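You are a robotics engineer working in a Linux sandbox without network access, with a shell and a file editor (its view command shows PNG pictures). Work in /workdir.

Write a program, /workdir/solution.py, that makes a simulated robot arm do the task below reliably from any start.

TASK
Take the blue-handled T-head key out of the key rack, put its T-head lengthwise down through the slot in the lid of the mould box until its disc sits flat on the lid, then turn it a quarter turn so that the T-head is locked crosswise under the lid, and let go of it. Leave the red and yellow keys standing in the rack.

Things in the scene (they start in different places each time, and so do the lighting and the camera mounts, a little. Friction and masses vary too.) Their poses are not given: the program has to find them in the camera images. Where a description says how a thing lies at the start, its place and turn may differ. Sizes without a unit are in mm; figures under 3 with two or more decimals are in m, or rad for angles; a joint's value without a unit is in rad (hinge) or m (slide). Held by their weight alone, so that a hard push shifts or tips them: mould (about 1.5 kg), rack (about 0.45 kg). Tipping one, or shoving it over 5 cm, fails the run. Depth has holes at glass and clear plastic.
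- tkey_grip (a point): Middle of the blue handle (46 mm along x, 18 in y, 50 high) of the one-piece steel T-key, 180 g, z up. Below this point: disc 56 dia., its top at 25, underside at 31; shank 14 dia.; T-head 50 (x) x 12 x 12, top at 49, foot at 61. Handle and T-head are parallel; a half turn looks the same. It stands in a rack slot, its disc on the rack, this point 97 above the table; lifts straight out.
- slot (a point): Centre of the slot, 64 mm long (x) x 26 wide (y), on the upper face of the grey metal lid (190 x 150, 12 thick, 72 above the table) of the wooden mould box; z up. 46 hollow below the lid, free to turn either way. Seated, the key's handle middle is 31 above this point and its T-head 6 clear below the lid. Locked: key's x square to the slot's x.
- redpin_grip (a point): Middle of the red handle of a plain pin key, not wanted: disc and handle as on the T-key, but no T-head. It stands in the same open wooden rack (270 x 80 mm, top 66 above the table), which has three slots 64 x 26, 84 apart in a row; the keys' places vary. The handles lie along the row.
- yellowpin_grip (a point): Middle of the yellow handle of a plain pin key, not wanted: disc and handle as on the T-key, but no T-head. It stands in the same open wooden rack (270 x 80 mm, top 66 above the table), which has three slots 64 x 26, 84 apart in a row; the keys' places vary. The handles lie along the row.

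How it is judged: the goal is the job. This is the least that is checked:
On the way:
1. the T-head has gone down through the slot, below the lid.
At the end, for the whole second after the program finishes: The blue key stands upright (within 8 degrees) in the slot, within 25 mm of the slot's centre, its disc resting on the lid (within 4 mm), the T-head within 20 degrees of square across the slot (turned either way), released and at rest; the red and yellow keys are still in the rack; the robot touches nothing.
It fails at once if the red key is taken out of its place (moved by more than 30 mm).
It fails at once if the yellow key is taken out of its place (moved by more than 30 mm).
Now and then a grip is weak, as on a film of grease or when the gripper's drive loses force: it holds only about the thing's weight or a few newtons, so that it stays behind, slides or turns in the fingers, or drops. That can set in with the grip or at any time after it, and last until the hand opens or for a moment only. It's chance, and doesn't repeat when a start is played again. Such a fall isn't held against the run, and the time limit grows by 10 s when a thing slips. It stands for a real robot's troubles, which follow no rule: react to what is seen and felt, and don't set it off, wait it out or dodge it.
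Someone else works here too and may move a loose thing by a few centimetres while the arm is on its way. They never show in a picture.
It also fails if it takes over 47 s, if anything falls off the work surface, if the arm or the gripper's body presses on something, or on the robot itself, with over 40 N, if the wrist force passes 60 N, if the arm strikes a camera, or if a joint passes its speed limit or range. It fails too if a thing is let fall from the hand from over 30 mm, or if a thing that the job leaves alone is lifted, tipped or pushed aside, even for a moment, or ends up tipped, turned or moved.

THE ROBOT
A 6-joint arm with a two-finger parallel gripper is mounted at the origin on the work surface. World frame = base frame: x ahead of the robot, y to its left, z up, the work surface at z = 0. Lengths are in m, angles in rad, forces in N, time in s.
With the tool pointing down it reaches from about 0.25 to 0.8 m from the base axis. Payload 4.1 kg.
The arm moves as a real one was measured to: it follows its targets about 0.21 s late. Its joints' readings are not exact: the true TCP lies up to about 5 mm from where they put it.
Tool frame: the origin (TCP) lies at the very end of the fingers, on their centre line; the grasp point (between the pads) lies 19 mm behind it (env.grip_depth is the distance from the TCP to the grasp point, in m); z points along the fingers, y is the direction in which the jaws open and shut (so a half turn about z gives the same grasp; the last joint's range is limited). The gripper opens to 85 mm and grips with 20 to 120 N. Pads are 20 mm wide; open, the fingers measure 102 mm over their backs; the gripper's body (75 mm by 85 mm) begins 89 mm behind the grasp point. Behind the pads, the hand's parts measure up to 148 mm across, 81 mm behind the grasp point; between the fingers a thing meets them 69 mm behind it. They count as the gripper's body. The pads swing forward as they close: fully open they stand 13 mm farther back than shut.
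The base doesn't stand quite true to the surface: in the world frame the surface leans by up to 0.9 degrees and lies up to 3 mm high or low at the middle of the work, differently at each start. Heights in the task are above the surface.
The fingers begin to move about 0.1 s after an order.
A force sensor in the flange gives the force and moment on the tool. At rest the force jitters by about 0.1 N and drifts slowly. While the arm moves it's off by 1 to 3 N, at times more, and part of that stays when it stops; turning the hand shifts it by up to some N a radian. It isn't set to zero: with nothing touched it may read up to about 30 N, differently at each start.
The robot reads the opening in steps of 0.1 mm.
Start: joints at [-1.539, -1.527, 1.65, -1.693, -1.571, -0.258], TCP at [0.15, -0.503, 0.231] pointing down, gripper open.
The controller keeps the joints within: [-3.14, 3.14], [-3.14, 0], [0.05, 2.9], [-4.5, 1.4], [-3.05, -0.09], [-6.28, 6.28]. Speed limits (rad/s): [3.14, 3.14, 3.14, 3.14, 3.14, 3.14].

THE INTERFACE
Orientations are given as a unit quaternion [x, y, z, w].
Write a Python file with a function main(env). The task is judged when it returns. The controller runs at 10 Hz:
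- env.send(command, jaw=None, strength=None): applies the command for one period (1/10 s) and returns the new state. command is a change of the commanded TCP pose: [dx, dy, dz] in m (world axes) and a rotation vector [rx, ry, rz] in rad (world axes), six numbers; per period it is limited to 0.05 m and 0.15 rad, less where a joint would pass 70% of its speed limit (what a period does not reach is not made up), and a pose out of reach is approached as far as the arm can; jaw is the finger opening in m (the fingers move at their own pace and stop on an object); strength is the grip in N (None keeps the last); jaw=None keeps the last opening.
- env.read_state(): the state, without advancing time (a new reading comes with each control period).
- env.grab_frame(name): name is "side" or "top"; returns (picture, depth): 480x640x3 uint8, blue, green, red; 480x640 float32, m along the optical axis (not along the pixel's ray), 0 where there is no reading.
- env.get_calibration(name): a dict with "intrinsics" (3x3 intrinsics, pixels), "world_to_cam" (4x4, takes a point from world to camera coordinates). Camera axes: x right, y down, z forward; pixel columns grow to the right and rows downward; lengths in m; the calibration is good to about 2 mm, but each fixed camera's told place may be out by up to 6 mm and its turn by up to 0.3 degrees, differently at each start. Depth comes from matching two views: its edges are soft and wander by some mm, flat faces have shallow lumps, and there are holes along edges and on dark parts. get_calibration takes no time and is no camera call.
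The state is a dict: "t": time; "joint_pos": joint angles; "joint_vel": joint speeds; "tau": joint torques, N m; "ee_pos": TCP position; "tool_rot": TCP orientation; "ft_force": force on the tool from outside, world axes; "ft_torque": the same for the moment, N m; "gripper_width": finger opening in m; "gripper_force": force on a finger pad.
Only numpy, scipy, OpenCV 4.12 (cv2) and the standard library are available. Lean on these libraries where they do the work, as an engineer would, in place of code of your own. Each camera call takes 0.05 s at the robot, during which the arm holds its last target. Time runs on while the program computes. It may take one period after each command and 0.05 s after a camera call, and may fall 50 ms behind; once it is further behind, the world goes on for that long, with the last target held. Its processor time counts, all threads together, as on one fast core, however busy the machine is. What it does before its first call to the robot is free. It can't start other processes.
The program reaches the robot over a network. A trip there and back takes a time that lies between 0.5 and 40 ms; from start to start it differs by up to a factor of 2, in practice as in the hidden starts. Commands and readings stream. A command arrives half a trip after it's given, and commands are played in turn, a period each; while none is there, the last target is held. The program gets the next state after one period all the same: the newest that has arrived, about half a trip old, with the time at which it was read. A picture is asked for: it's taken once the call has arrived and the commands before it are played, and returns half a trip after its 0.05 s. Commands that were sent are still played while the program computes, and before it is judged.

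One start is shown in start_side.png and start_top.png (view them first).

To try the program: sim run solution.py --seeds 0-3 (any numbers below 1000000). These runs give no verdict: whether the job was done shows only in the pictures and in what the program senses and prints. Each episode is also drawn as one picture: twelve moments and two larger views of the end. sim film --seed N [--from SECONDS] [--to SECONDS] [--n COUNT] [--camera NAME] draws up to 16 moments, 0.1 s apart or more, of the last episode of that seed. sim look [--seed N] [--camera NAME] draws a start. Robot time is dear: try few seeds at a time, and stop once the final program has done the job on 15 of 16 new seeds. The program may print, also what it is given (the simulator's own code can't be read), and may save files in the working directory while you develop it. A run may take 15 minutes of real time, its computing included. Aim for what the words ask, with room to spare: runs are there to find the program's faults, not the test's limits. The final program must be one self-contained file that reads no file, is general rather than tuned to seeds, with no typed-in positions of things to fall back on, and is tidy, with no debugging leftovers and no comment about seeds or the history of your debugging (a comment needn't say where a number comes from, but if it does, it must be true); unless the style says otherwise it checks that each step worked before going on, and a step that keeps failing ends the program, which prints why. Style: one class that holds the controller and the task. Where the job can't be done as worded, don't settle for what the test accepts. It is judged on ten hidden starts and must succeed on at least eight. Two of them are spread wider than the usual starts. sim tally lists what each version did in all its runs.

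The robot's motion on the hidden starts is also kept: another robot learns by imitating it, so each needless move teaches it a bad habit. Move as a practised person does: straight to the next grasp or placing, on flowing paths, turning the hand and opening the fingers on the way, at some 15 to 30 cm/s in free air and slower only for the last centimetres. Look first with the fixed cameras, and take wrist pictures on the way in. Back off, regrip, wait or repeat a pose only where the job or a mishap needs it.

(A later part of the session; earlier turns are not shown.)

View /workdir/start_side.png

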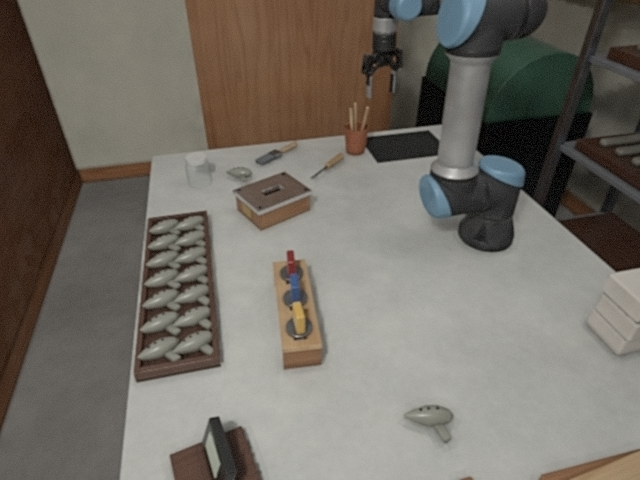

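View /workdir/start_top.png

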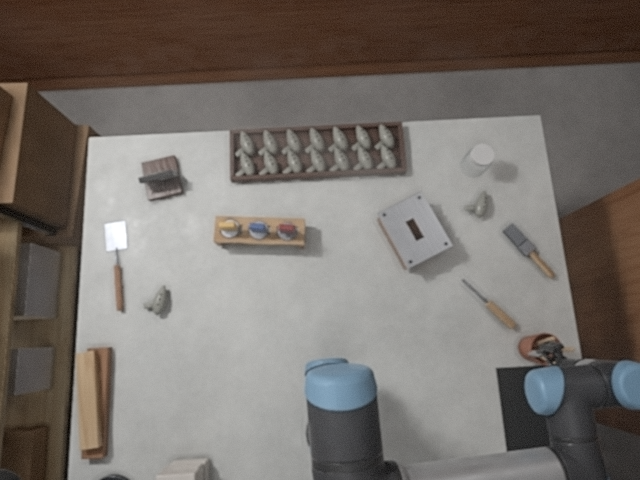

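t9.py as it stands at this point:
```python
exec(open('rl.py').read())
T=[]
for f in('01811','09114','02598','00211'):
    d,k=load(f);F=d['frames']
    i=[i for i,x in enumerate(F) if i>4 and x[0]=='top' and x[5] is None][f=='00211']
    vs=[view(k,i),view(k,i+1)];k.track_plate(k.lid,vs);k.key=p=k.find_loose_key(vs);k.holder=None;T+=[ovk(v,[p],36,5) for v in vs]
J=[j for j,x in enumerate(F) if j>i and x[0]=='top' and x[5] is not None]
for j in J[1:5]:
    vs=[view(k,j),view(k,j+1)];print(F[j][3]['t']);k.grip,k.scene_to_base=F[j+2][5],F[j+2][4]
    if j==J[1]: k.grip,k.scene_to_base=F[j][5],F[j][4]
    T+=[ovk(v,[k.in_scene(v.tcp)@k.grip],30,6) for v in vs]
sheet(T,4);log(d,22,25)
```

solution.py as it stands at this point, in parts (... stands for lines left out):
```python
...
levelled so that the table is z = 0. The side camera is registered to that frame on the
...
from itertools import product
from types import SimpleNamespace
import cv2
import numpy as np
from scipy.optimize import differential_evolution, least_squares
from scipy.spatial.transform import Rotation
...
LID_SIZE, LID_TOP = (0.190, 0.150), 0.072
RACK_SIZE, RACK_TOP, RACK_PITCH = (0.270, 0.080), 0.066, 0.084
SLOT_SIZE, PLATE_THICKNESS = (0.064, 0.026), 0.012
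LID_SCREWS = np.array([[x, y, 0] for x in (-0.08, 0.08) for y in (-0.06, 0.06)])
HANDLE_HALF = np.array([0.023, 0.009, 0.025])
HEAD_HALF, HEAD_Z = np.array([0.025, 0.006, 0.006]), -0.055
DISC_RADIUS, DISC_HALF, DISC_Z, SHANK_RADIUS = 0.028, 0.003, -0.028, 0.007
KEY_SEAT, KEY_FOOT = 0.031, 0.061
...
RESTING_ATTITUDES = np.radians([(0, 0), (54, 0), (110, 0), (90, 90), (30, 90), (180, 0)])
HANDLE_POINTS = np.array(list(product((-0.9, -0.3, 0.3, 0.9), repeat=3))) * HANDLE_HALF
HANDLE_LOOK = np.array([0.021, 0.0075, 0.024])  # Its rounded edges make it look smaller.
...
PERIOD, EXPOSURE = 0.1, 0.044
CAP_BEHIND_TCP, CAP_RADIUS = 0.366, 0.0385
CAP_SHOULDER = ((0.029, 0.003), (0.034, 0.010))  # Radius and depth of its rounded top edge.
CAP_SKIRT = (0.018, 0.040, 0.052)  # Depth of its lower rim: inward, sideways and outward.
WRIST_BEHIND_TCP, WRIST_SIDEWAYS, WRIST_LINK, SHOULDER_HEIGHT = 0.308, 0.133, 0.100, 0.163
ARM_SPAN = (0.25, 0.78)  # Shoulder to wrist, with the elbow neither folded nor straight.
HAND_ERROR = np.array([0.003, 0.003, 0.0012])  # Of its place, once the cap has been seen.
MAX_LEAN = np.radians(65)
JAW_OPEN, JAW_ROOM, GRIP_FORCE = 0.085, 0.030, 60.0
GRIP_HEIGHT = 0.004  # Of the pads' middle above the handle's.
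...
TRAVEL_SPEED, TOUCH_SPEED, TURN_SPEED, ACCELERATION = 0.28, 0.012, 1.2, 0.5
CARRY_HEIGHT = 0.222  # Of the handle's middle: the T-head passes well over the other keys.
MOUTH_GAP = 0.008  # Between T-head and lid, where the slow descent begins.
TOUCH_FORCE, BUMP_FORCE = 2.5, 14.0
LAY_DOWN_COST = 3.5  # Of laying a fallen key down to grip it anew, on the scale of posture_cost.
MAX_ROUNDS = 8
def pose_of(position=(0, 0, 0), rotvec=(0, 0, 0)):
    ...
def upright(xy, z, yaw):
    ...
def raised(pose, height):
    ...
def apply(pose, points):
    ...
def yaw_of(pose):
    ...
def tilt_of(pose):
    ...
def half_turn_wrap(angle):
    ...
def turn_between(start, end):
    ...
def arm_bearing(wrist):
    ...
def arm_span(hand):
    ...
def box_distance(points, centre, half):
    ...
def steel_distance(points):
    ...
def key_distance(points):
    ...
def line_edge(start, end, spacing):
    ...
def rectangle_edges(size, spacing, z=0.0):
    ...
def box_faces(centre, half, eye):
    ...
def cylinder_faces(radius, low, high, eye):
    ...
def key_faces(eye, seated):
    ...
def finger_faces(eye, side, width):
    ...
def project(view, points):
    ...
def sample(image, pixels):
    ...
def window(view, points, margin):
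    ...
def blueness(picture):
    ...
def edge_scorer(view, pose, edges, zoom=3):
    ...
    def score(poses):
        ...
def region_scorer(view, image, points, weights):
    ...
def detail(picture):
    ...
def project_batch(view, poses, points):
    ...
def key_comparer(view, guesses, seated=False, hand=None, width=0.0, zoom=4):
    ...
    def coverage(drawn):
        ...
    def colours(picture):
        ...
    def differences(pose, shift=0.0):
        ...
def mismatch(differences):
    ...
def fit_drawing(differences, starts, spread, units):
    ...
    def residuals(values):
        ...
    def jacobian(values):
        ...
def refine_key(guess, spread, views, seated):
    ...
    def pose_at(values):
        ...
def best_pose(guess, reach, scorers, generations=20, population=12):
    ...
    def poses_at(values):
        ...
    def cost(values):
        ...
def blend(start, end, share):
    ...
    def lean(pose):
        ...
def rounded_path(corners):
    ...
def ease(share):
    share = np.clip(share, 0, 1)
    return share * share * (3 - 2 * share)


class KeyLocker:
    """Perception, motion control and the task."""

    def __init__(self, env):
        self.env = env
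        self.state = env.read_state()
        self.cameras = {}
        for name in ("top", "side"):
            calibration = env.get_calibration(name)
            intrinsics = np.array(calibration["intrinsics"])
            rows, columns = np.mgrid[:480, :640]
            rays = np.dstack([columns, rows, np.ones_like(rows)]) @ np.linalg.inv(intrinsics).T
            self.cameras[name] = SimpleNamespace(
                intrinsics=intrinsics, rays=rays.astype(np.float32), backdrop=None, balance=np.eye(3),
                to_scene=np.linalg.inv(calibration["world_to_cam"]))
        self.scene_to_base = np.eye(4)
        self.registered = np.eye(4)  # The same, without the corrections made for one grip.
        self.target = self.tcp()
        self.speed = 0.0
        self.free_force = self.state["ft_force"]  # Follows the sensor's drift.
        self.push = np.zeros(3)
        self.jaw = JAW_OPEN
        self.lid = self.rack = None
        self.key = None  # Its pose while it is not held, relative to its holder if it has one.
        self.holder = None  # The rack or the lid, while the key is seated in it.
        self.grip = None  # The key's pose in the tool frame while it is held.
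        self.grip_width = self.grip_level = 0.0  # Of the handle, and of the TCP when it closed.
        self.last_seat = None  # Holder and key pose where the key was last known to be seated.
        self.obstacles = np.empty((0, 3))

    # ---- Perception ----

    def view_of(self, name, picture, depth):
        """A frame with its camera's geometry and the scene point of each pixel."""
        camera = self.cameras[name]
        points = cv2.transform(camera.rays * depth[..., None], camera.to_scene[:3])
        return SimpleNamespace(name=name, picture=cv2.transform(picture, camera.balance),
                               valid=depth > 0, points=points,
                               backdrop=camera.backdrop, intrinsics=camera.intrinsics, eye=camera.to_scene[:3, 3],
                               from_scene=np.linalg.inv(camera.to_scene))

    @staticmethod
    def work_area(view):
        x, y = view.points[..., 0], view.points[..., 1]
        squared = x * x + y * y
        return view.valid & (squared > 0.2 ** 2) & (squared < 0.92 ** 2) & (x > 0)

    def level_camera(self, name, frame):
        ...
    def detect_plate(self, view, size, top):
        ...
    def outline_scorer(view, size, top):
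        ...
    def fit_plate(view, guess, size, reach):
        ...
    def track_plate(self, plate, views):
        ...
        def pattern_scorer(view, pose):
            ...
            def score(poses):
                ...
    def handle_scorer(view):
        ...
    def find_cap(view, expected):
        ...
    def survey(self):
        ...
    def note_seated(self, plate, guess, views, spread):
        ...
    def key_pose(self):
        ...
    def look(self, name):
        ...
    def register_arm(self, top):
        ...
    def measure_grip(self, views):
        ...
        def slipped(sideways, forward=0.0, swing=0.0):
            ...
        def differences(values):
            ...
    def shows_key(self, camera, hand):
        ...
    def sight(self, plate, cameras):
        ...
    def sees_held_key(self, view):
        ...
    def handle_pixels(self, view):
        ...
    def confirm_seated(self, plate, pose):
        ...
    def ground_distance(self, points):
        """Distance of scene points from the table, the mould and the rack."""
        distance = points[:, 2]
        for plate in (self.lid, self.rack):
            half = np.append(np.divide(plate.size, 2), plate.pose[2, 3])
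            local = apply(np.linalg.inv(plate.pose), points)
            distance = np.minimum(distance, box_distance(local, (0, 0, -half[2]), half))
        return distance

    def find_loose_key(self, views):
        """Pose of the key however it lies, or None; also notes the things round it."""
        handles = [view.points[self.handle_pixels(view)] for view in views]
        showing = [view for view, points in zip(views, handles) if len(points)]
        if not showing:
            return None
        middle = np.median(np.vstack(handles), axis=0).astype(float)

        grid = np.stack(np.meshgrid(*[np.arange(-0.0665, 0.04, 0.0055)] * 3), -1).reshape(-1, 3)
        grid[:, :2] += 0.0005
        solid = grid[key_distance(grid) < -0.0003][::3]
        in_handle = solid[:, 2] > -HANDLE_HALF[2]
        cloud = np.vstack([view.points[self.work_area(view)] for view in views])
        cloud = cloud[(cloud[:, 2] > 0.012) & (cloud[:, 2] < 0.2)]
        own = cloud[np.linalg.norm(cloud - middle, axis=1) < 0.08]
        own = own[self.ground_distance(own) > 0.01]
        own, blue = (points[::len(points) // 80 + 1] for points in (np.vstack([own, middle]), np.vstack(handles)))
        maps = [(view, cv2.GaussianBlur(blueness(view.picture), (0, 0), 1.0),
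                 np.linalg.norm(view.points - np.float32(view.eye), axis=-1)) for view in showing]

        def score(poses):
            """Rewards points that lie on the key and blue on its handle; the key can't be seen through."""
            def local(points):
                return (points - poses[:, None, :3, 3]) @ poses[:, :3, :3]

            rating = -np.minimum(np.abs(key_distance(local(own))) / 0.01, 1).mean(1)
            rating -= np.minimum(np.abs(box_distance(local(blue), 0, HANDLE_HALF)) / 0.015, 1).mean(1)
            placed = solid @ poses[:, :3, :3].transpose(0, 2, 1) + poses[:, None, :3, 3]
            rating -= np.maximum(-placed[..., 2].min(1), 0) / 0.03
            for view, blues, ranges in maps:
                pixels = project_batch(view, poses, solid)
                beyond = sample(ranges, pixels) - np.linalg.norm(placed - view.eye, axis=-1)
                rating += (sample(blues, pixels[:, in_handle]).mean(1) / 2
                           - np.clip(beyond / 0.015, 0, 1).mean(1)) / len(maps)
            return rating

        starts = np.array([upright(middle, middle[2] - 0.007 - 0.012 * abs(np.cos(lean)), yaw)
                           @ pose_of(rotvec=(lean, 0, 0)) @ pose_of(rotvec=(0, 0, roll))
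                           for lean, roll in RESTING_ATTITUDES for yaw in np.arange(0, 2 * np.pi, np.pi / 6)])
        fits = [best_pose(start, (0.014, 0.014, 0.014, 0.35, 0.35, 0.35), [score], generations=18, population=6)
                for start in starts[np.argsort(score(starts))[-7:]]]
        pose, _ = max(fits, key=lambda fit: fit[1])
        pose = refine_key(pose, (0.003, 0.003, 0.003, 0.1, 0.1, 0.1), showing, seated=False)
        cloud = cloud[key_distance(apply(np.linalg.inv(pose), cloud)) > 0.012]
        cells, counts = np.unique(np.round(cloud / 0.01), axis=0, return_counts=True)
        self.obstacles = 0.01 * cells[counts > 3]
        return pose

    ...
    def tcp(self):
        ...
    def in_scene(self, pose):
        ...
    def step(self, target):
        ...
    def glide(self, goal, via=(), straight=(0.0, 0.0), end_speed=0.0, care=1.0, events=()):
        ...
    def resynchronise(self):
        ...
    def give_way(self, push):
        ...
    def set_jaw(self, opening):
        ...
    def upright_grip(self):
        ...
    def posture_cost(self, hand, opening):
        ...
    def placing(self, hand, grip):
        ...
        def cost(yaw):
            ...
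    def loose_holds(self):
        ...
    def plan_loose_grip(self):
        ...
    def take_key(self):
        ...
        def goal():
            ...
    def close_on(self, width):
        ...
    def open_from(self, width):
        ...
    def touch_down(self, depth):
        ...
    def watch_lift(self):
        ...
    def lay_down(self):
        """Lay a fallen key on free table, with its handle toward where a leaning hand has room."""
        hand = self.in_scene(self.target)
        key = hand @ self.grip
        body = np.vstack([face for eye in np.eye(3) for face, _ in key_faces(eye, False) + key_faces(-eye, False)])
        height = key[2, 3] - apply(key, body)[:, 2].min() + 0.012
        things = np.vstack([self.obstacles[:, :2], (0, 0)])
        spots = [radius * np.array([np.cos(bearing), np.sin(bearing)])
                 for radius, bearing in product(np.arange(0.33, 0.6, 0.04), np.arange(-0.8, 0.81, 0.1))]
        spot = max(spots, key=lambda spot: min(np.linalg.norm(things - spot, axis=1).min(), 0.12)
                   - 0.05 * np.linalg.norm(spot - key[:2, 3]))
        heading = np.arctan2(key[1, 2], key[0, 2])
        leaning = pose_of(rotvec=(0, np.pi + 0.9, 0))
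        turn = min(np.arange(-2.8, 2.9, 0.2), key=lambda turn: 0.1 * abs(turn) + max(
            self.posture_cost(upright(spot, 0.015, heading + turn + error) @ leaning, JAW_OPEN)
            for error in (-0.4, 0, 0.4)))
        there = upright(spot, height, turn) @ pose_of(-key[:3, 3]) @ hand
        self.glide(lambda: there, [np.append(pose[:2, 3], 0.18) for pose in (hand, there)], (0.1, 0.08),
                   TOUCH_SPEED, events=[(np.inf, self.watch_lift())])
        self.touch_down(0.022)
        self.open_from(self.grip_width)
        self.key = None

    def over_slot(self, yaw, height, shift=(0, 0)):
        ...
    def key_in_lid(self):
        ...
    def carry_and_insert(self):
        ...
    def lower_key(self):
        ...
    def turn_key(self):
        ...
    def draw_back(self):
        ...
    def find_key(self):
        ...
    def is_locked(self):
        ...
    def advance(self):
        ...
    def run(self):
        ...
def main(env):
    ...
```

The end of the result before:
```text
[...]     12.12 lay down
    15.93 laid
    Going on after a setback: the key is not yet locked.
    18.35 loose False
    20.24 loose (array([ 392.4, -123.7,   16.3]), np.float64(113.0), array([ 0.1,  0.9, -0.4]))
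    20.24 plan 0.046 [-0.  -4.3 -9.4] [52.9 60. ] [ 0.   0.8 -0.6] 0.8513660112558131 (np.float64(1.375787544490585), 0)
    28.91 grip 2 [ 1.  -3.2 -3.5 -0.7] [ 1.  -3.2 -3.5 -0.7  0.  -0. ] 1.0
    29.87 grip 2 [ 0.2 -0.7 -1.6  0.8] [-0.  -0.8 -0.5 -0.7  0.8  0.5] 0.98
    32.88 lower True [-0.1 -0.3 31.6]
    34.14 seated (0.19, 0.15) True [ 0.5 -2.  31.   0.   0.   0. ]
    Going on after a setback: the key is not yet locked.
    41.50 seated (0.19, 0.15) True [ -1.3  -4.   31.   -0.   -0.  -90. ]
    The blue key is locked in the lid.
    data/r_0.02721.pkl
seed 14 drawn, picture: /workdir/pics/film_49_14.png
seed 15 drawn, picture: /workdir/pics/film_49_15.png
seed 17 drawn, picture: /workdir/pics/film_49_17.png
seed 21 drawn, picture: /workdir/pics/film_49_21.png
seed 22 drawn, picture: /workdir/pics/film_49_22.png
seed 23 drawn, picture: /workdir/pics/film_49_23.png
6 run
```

```bash
cd /workdir; python3 - <<'E'
exec(open('ed.py').read())
rep("(squared > 0.2 ** 2) & (squared < 0.92 ** 2) & (x > 0)","(squared > 0.26 ** 2) & (squared < 0.92 ** 2) & (x > 0)")
rep("    def work_area(view):\n",'    def work_area(view):\n        """Mask of what is in reach, leaving out the robot\'s shoulder."""\n')
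rep("        pose, _ = max(fits, key=lambda fit: fit[1])\n","        pose, rating = max(fits, key=lambda fit: fit[1])\n        self.dbg = [rating]\n")
save()
E
cat > t9.py <<'E'
exec(open('rl.py').read())
T=[]
for f in('00432','09114','02721','00211','01811','02598','07003','02393','02468','01675'):
    d,k=load(f);F=d['frames']
    for i in [i for i,x in enumerate(F[:-1]) if i>4 and x[0]=='top' and x[5] is None and np.hypot(*x[2]['ee_pos'][:2])<.39]:
        vs=[view(k,i),view(k,i+1)];k.track_plate(k.lid,vs);k.dbg=None;k.key=p=k.find_loose_key(vs);k.holder=None;print(f,k.dbg,[k.handle_pixels(v).sum() for v in vs],p is not None and p[:3,3]*1e3)
        if p is not None and len(T)<12: T+=[ovk(v,[p],30,6) for v in vs]
        if len(T)==2:
            kf=key_faces;key_faces=lambda *a:[];T+=[ovk(v,[p],30,6) for v in vs];key_faces=kf
sheet(T,4);d,k=load('00432');log(d,12,13.5)
E
python3 t9.py
```

View /workdir/a.png

```text
00432 [np.float64(-0.38181949439421115)] [np.int64(105), np.int64(222)] [560.3 -79.   37.8]
00432 [np.float64(-0.4428825715510061)] [np.int64(104), np.int64(223)] [562.2 -78.2  38.3]
00432 [np.float64(-0.4334289967934135)] [np.int64(101), np.int64(223)] [561.6 -77.3  40.6]
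00432 [np.float64(-0.44221013797969266)] [np.int64(104), np.int64(222)] [561.1 -79.7  37.3]
09114 [np.float64(-0.25185835659405564)] [np.int64(113), np.int64(129)] [640.1 -73.6  16.6]
09114 [np.float64(0.012115080006743217)] [np.int64(0), np.int64(327)] [332.6  -2.7  16.7]
02721 [np.float64(-0.16570660073778287)] [np.int64(162), np.int64(0)] [ 481.2 -160.    16.4]
02721 None [np.int64(0), np.int64(0)] False
02721 [np.float64(-0.18930666786825567)] [np.int64(160), np.int64(0)] [ 391.7 -123.8   15. ]
00211 [np.float64(-0.07485367294485812)] [np.int64(134), np.int64(324)] [604.1 107.3  14.7]
00211 [np.float64(-0.11811702260993484)] [np.int64(136), np.int64(358)] [572.6  -3.3  15. ]
01811 [np.float64(-0.19324424041921606)] [np.int64(98), np.int64(113)] [ 539.7 -148.3   16.3]
01811 [np.float64(-0.014192163666773117)] [np.int64(0), np.int64(296)] [569.7 -59.2  14.9]
02598 [np.float64(-0.29047788382913187)] [np.int64(109), np.int64(0)] [ 538.9 -261.2   83.2]
07003 [np.float64(-0.0687992375806678)] [np.int64(161), np.int64(372)] [509.9  67.3  16.6]
02393 [np.float64(-0.04644818016309865)] [np.int64(135), np.int64(381)] [682.5  34.1  16.3]
02393 [np.float64(-0.08114768360715191)] [np.int64(0), np.int64(332)] [452.9  -6.1  13.5]
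02468 [np.float64(-0.08367661577203905)] [np.int64(244), np.int64(150)] [ 621.4 -370.3   39.2]
01675 [np.float64(-0.046168494619787226)] [np.int64(248), np.int64(173)] [498.4 -27.1  37.8]
12.10 [0. 0. 0.] [577.4 -90.8  61.6] [-0.5  0.8  0. ] [112.   18.2   9.5] 0.0 10.1 0.0
12.20 [0. 0. 0.] [577.5 -90.9  61.4] [-0.4  1.3 -0.1] [113.   18.7  10.5] 0.0 0.1 0.0
12.30 [0. 0. 0.] [577.5 -90.9  61.3] [-0.3  1.  -0.1] [112.8  18.8  10.7] 0.0 0.0 0.0
12.40 [0. 0. 0.] [577.6 -90.9  61.3] [-0.4  1.2  0.1] [112.8  18.7  10. ] 0.0 0.0 0.0
12.50 [0. 0. 0.] [577.6 -90.9  61.3] [-0.5  1.1 -0.1] [112.9  18.   10.2] 0.0 0.0 0.0
12.60 [0. 0. 0.] [577.6 -90.9  61.3] [-0.4  1.  -0. ] [112.7  18.5  10.5] 0.048 0.0 0.0
12.70 [0. 0. 0.] [577.6 -90.9  61.3] [-0.3  0.9 -0. ] [112.9  18.5  10.4] 0.048 10.9 0.0
12.80 [0. 0. 0.] [577.6 -90.9  61.3] [-0.5  1.  -0. ] [113.1  18.3  10.1] 0.048 25.9 0.0
12.90 [0. 0. 0.] [577.6 -90.9  61.3] [-0.5  1.1  0.1] [113.   18.7   9.9] 0.048 40.9 0.0
13.00 [-1.9  1.5  4.4] [577.5 -90.9  61.3] [-0.5  1.  -0.3] [113.3  18.3  10. ] 0.048 48.0 0.0
13.10 [-3.8  3.   8.7] [576.8 -90.3  62.8] [-0.1  1.  -1.1] [113.1  18.   11.9] 0.048 48.0 0.0
13.20 [-5.7  4.5 13.1] [574.8 -88.8  67.4] [ 0.2  1.  -1.7] [115.8  19.1  10.8] 0.048 48.0 0.0
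13.30 [-6.6  5.3 16.9] [571.2 -85.9  75.8] [ 0.7  0.8 -0.7] [116.6  18.7  15. ] 0.048 48.0 0.0
13.40 [-4.8  3.8 15. ] [566.3 -81.8  88.2] [-0.1  1.4 -0.8] [117.6  19.7  12.9] 0.048 48.0 0.0
```

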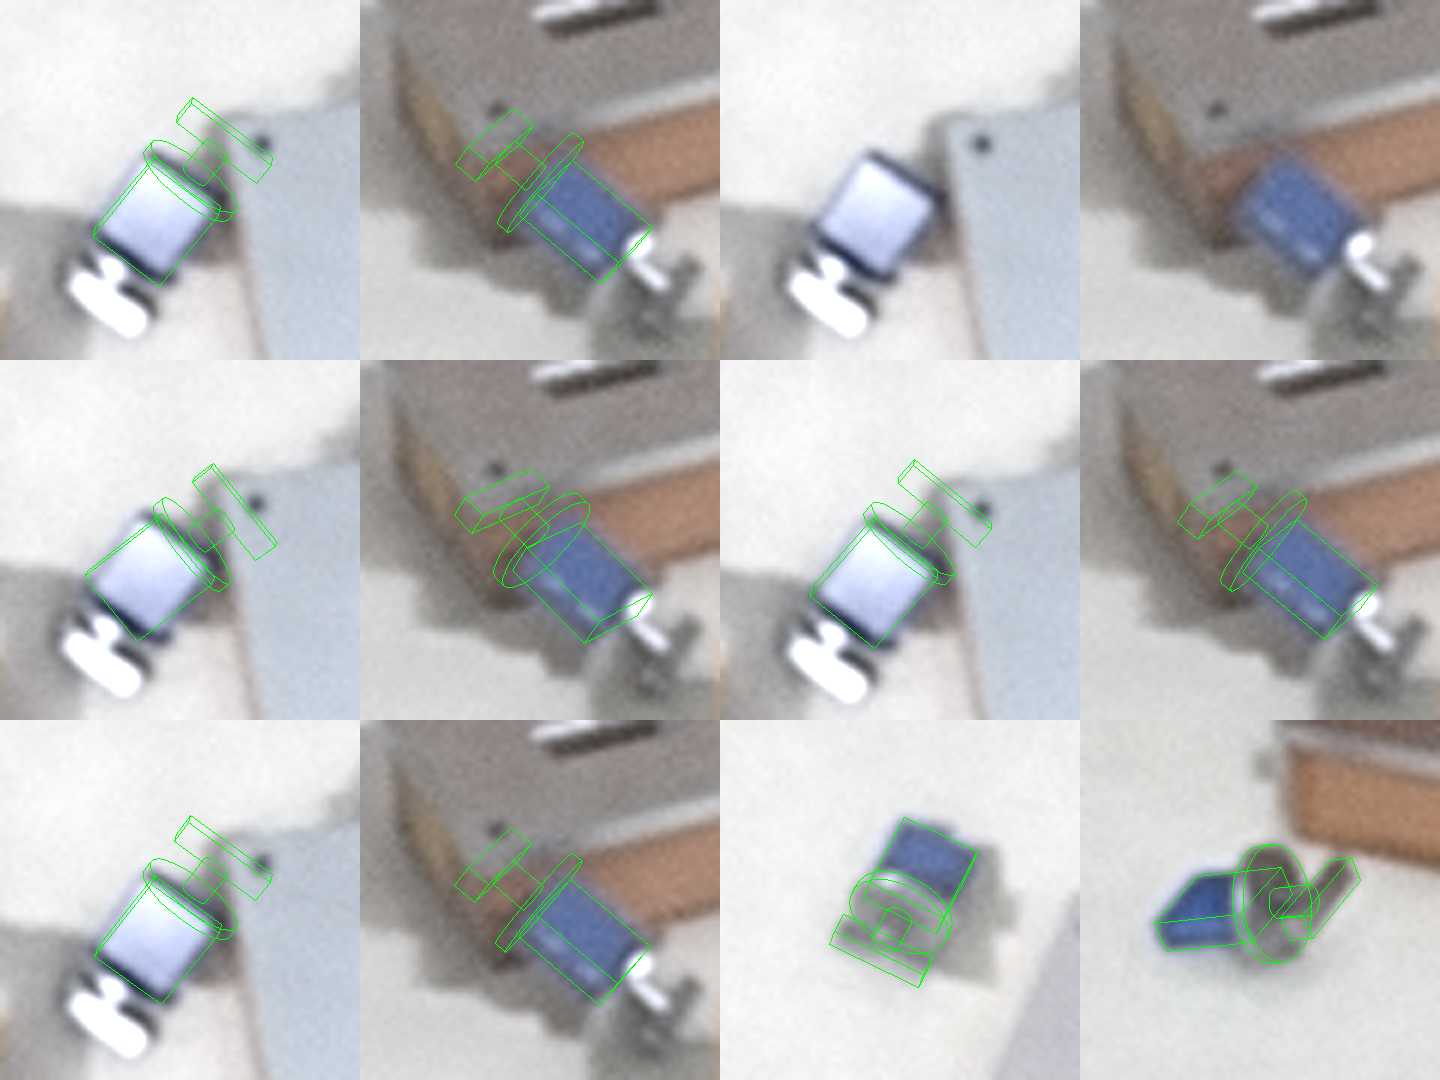

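```bash
cd /workdir; python3 - <<'E'
exec(open('ed.py').read())
rep("            rating -= np.maximum(-placed[..., 2].min(1), 0) / 0.03\n","            rating -= np.mean(self.ground_distance(placed) < -0.002, axis=1)\n")
rep("distance = points[:, 2]\n","distance = points[..., 2]\n")
rep("axis=-1)) for view in showing]","axis=-1)) for view in views]")
cut("        starts = np.array([upright(middle","        pose, rating",'''        fits = []
        for lean, roll in RESTING_ATTITUDES:
            starts = np.array([upright(middle, middle[2] - 0.005 - 0.01 * np.cos(lean) ** 2, yaw)
                               @ pose_of(rotvec=(lean, 0, 0)) @ pose_of(rotvec=(0, 0, roll))
                               for yaw in np.arange(0, 2 * np.pi, np.pi / 12)])
            fits.append(best_pose(starts[score(starts).argmax()], (0.015, 0.015, 0.015, 0.4, 0.4, 0.4),
                                  [score], generations=24, population=6))
''')
rep("np.arange(0.33, 0.6, 0.04)","np.arange(0.42, 0.6, 0.04)")
save()
E
sed -i 's/;d,k=load(.00432.);log.*//' t9.py; python3 t9.py
```

View /workdir/a.png

```text
00432 [np.float64(-0.1649565909649307)] [np.int64(105), np.int64(222)] [564.8 -81.2  40.3]
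00432 [np.float64(-0.21045434581999037)] [np.int64(104), np.int64(223)] [565.2 -81.5  38.8]
00432 [np.float64(-0.2216960582054101)] [np.int64(101), np.int64(223)] [565.  -81.4  39.6]
00432 [np.float64(-0.21144262558174642)] [np.int64(104), np.int64(222)] [565.  -81.6  40.2]
09114 [np.float64(-0.23888338575915705)] [np.int64(113), np.int64(129)] [640.1 -73.7  16.7]
09114 [np.float64(-0.08828773464885342)] [np.int64(0), np.int64(327)] [332.   -4.2  15.6]
02721 [np.float64(-0.33325267866240876)] [np.int64(162), np.int64(0)] [ 481.1 -160.    17.2]
02721 None [np.int64(0), np.int64(0)] False
02721 [np.float64(-0.369021482700584)] [np.int64(160), np.int64(0)] [ 392.1 -124.    13. ]
00211 [np.float64(-0.07592218704671744)] [np.int64(134), np.int64(324)] [604.  107.2  14.5]
00211 [np.float64(-0.1154674627495276)] [np.int64(136), np.int64(358)] [572.6  -3.3  15.4]
01811 [np.float64(-0.18348298910203434)] [np.int64(98), np.int64(113)] [ 539.6 -148.4   16.1]
01811 [np.float64(-0.20097157213700723)] [np.int64(0), np.int64(296)] [569.6 -58.9  14.7]
02598 [np.float64(-0.3774204464444329)] [np.int64(109), np.int64(0)] [ 538.3 -260.8   86.8]
07003 [np.float64(-0.04922137641821564)] [np.int64(161), np.int64(372)] [509.8  67.1  16.2]
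02393 [np.float64(-0.046147888687519845)] [np.int64(135), np.int64(381)] [682.6  34.2  16.2]
02393 [np.float64(-0.2750234330964151)] [np.int64(0), np.int64(332)] [453.5  -4.1  15.1]
02468 [np.float64(-0.08752445472594816)] [np.int64(244), np.int64(150)] [ 621.4 -370.6   38.9]
01675 [np.float64(-0.037731794984835365)] [np.int64(248), np.int64(173)] [498.3 -27.1  37.8]
```

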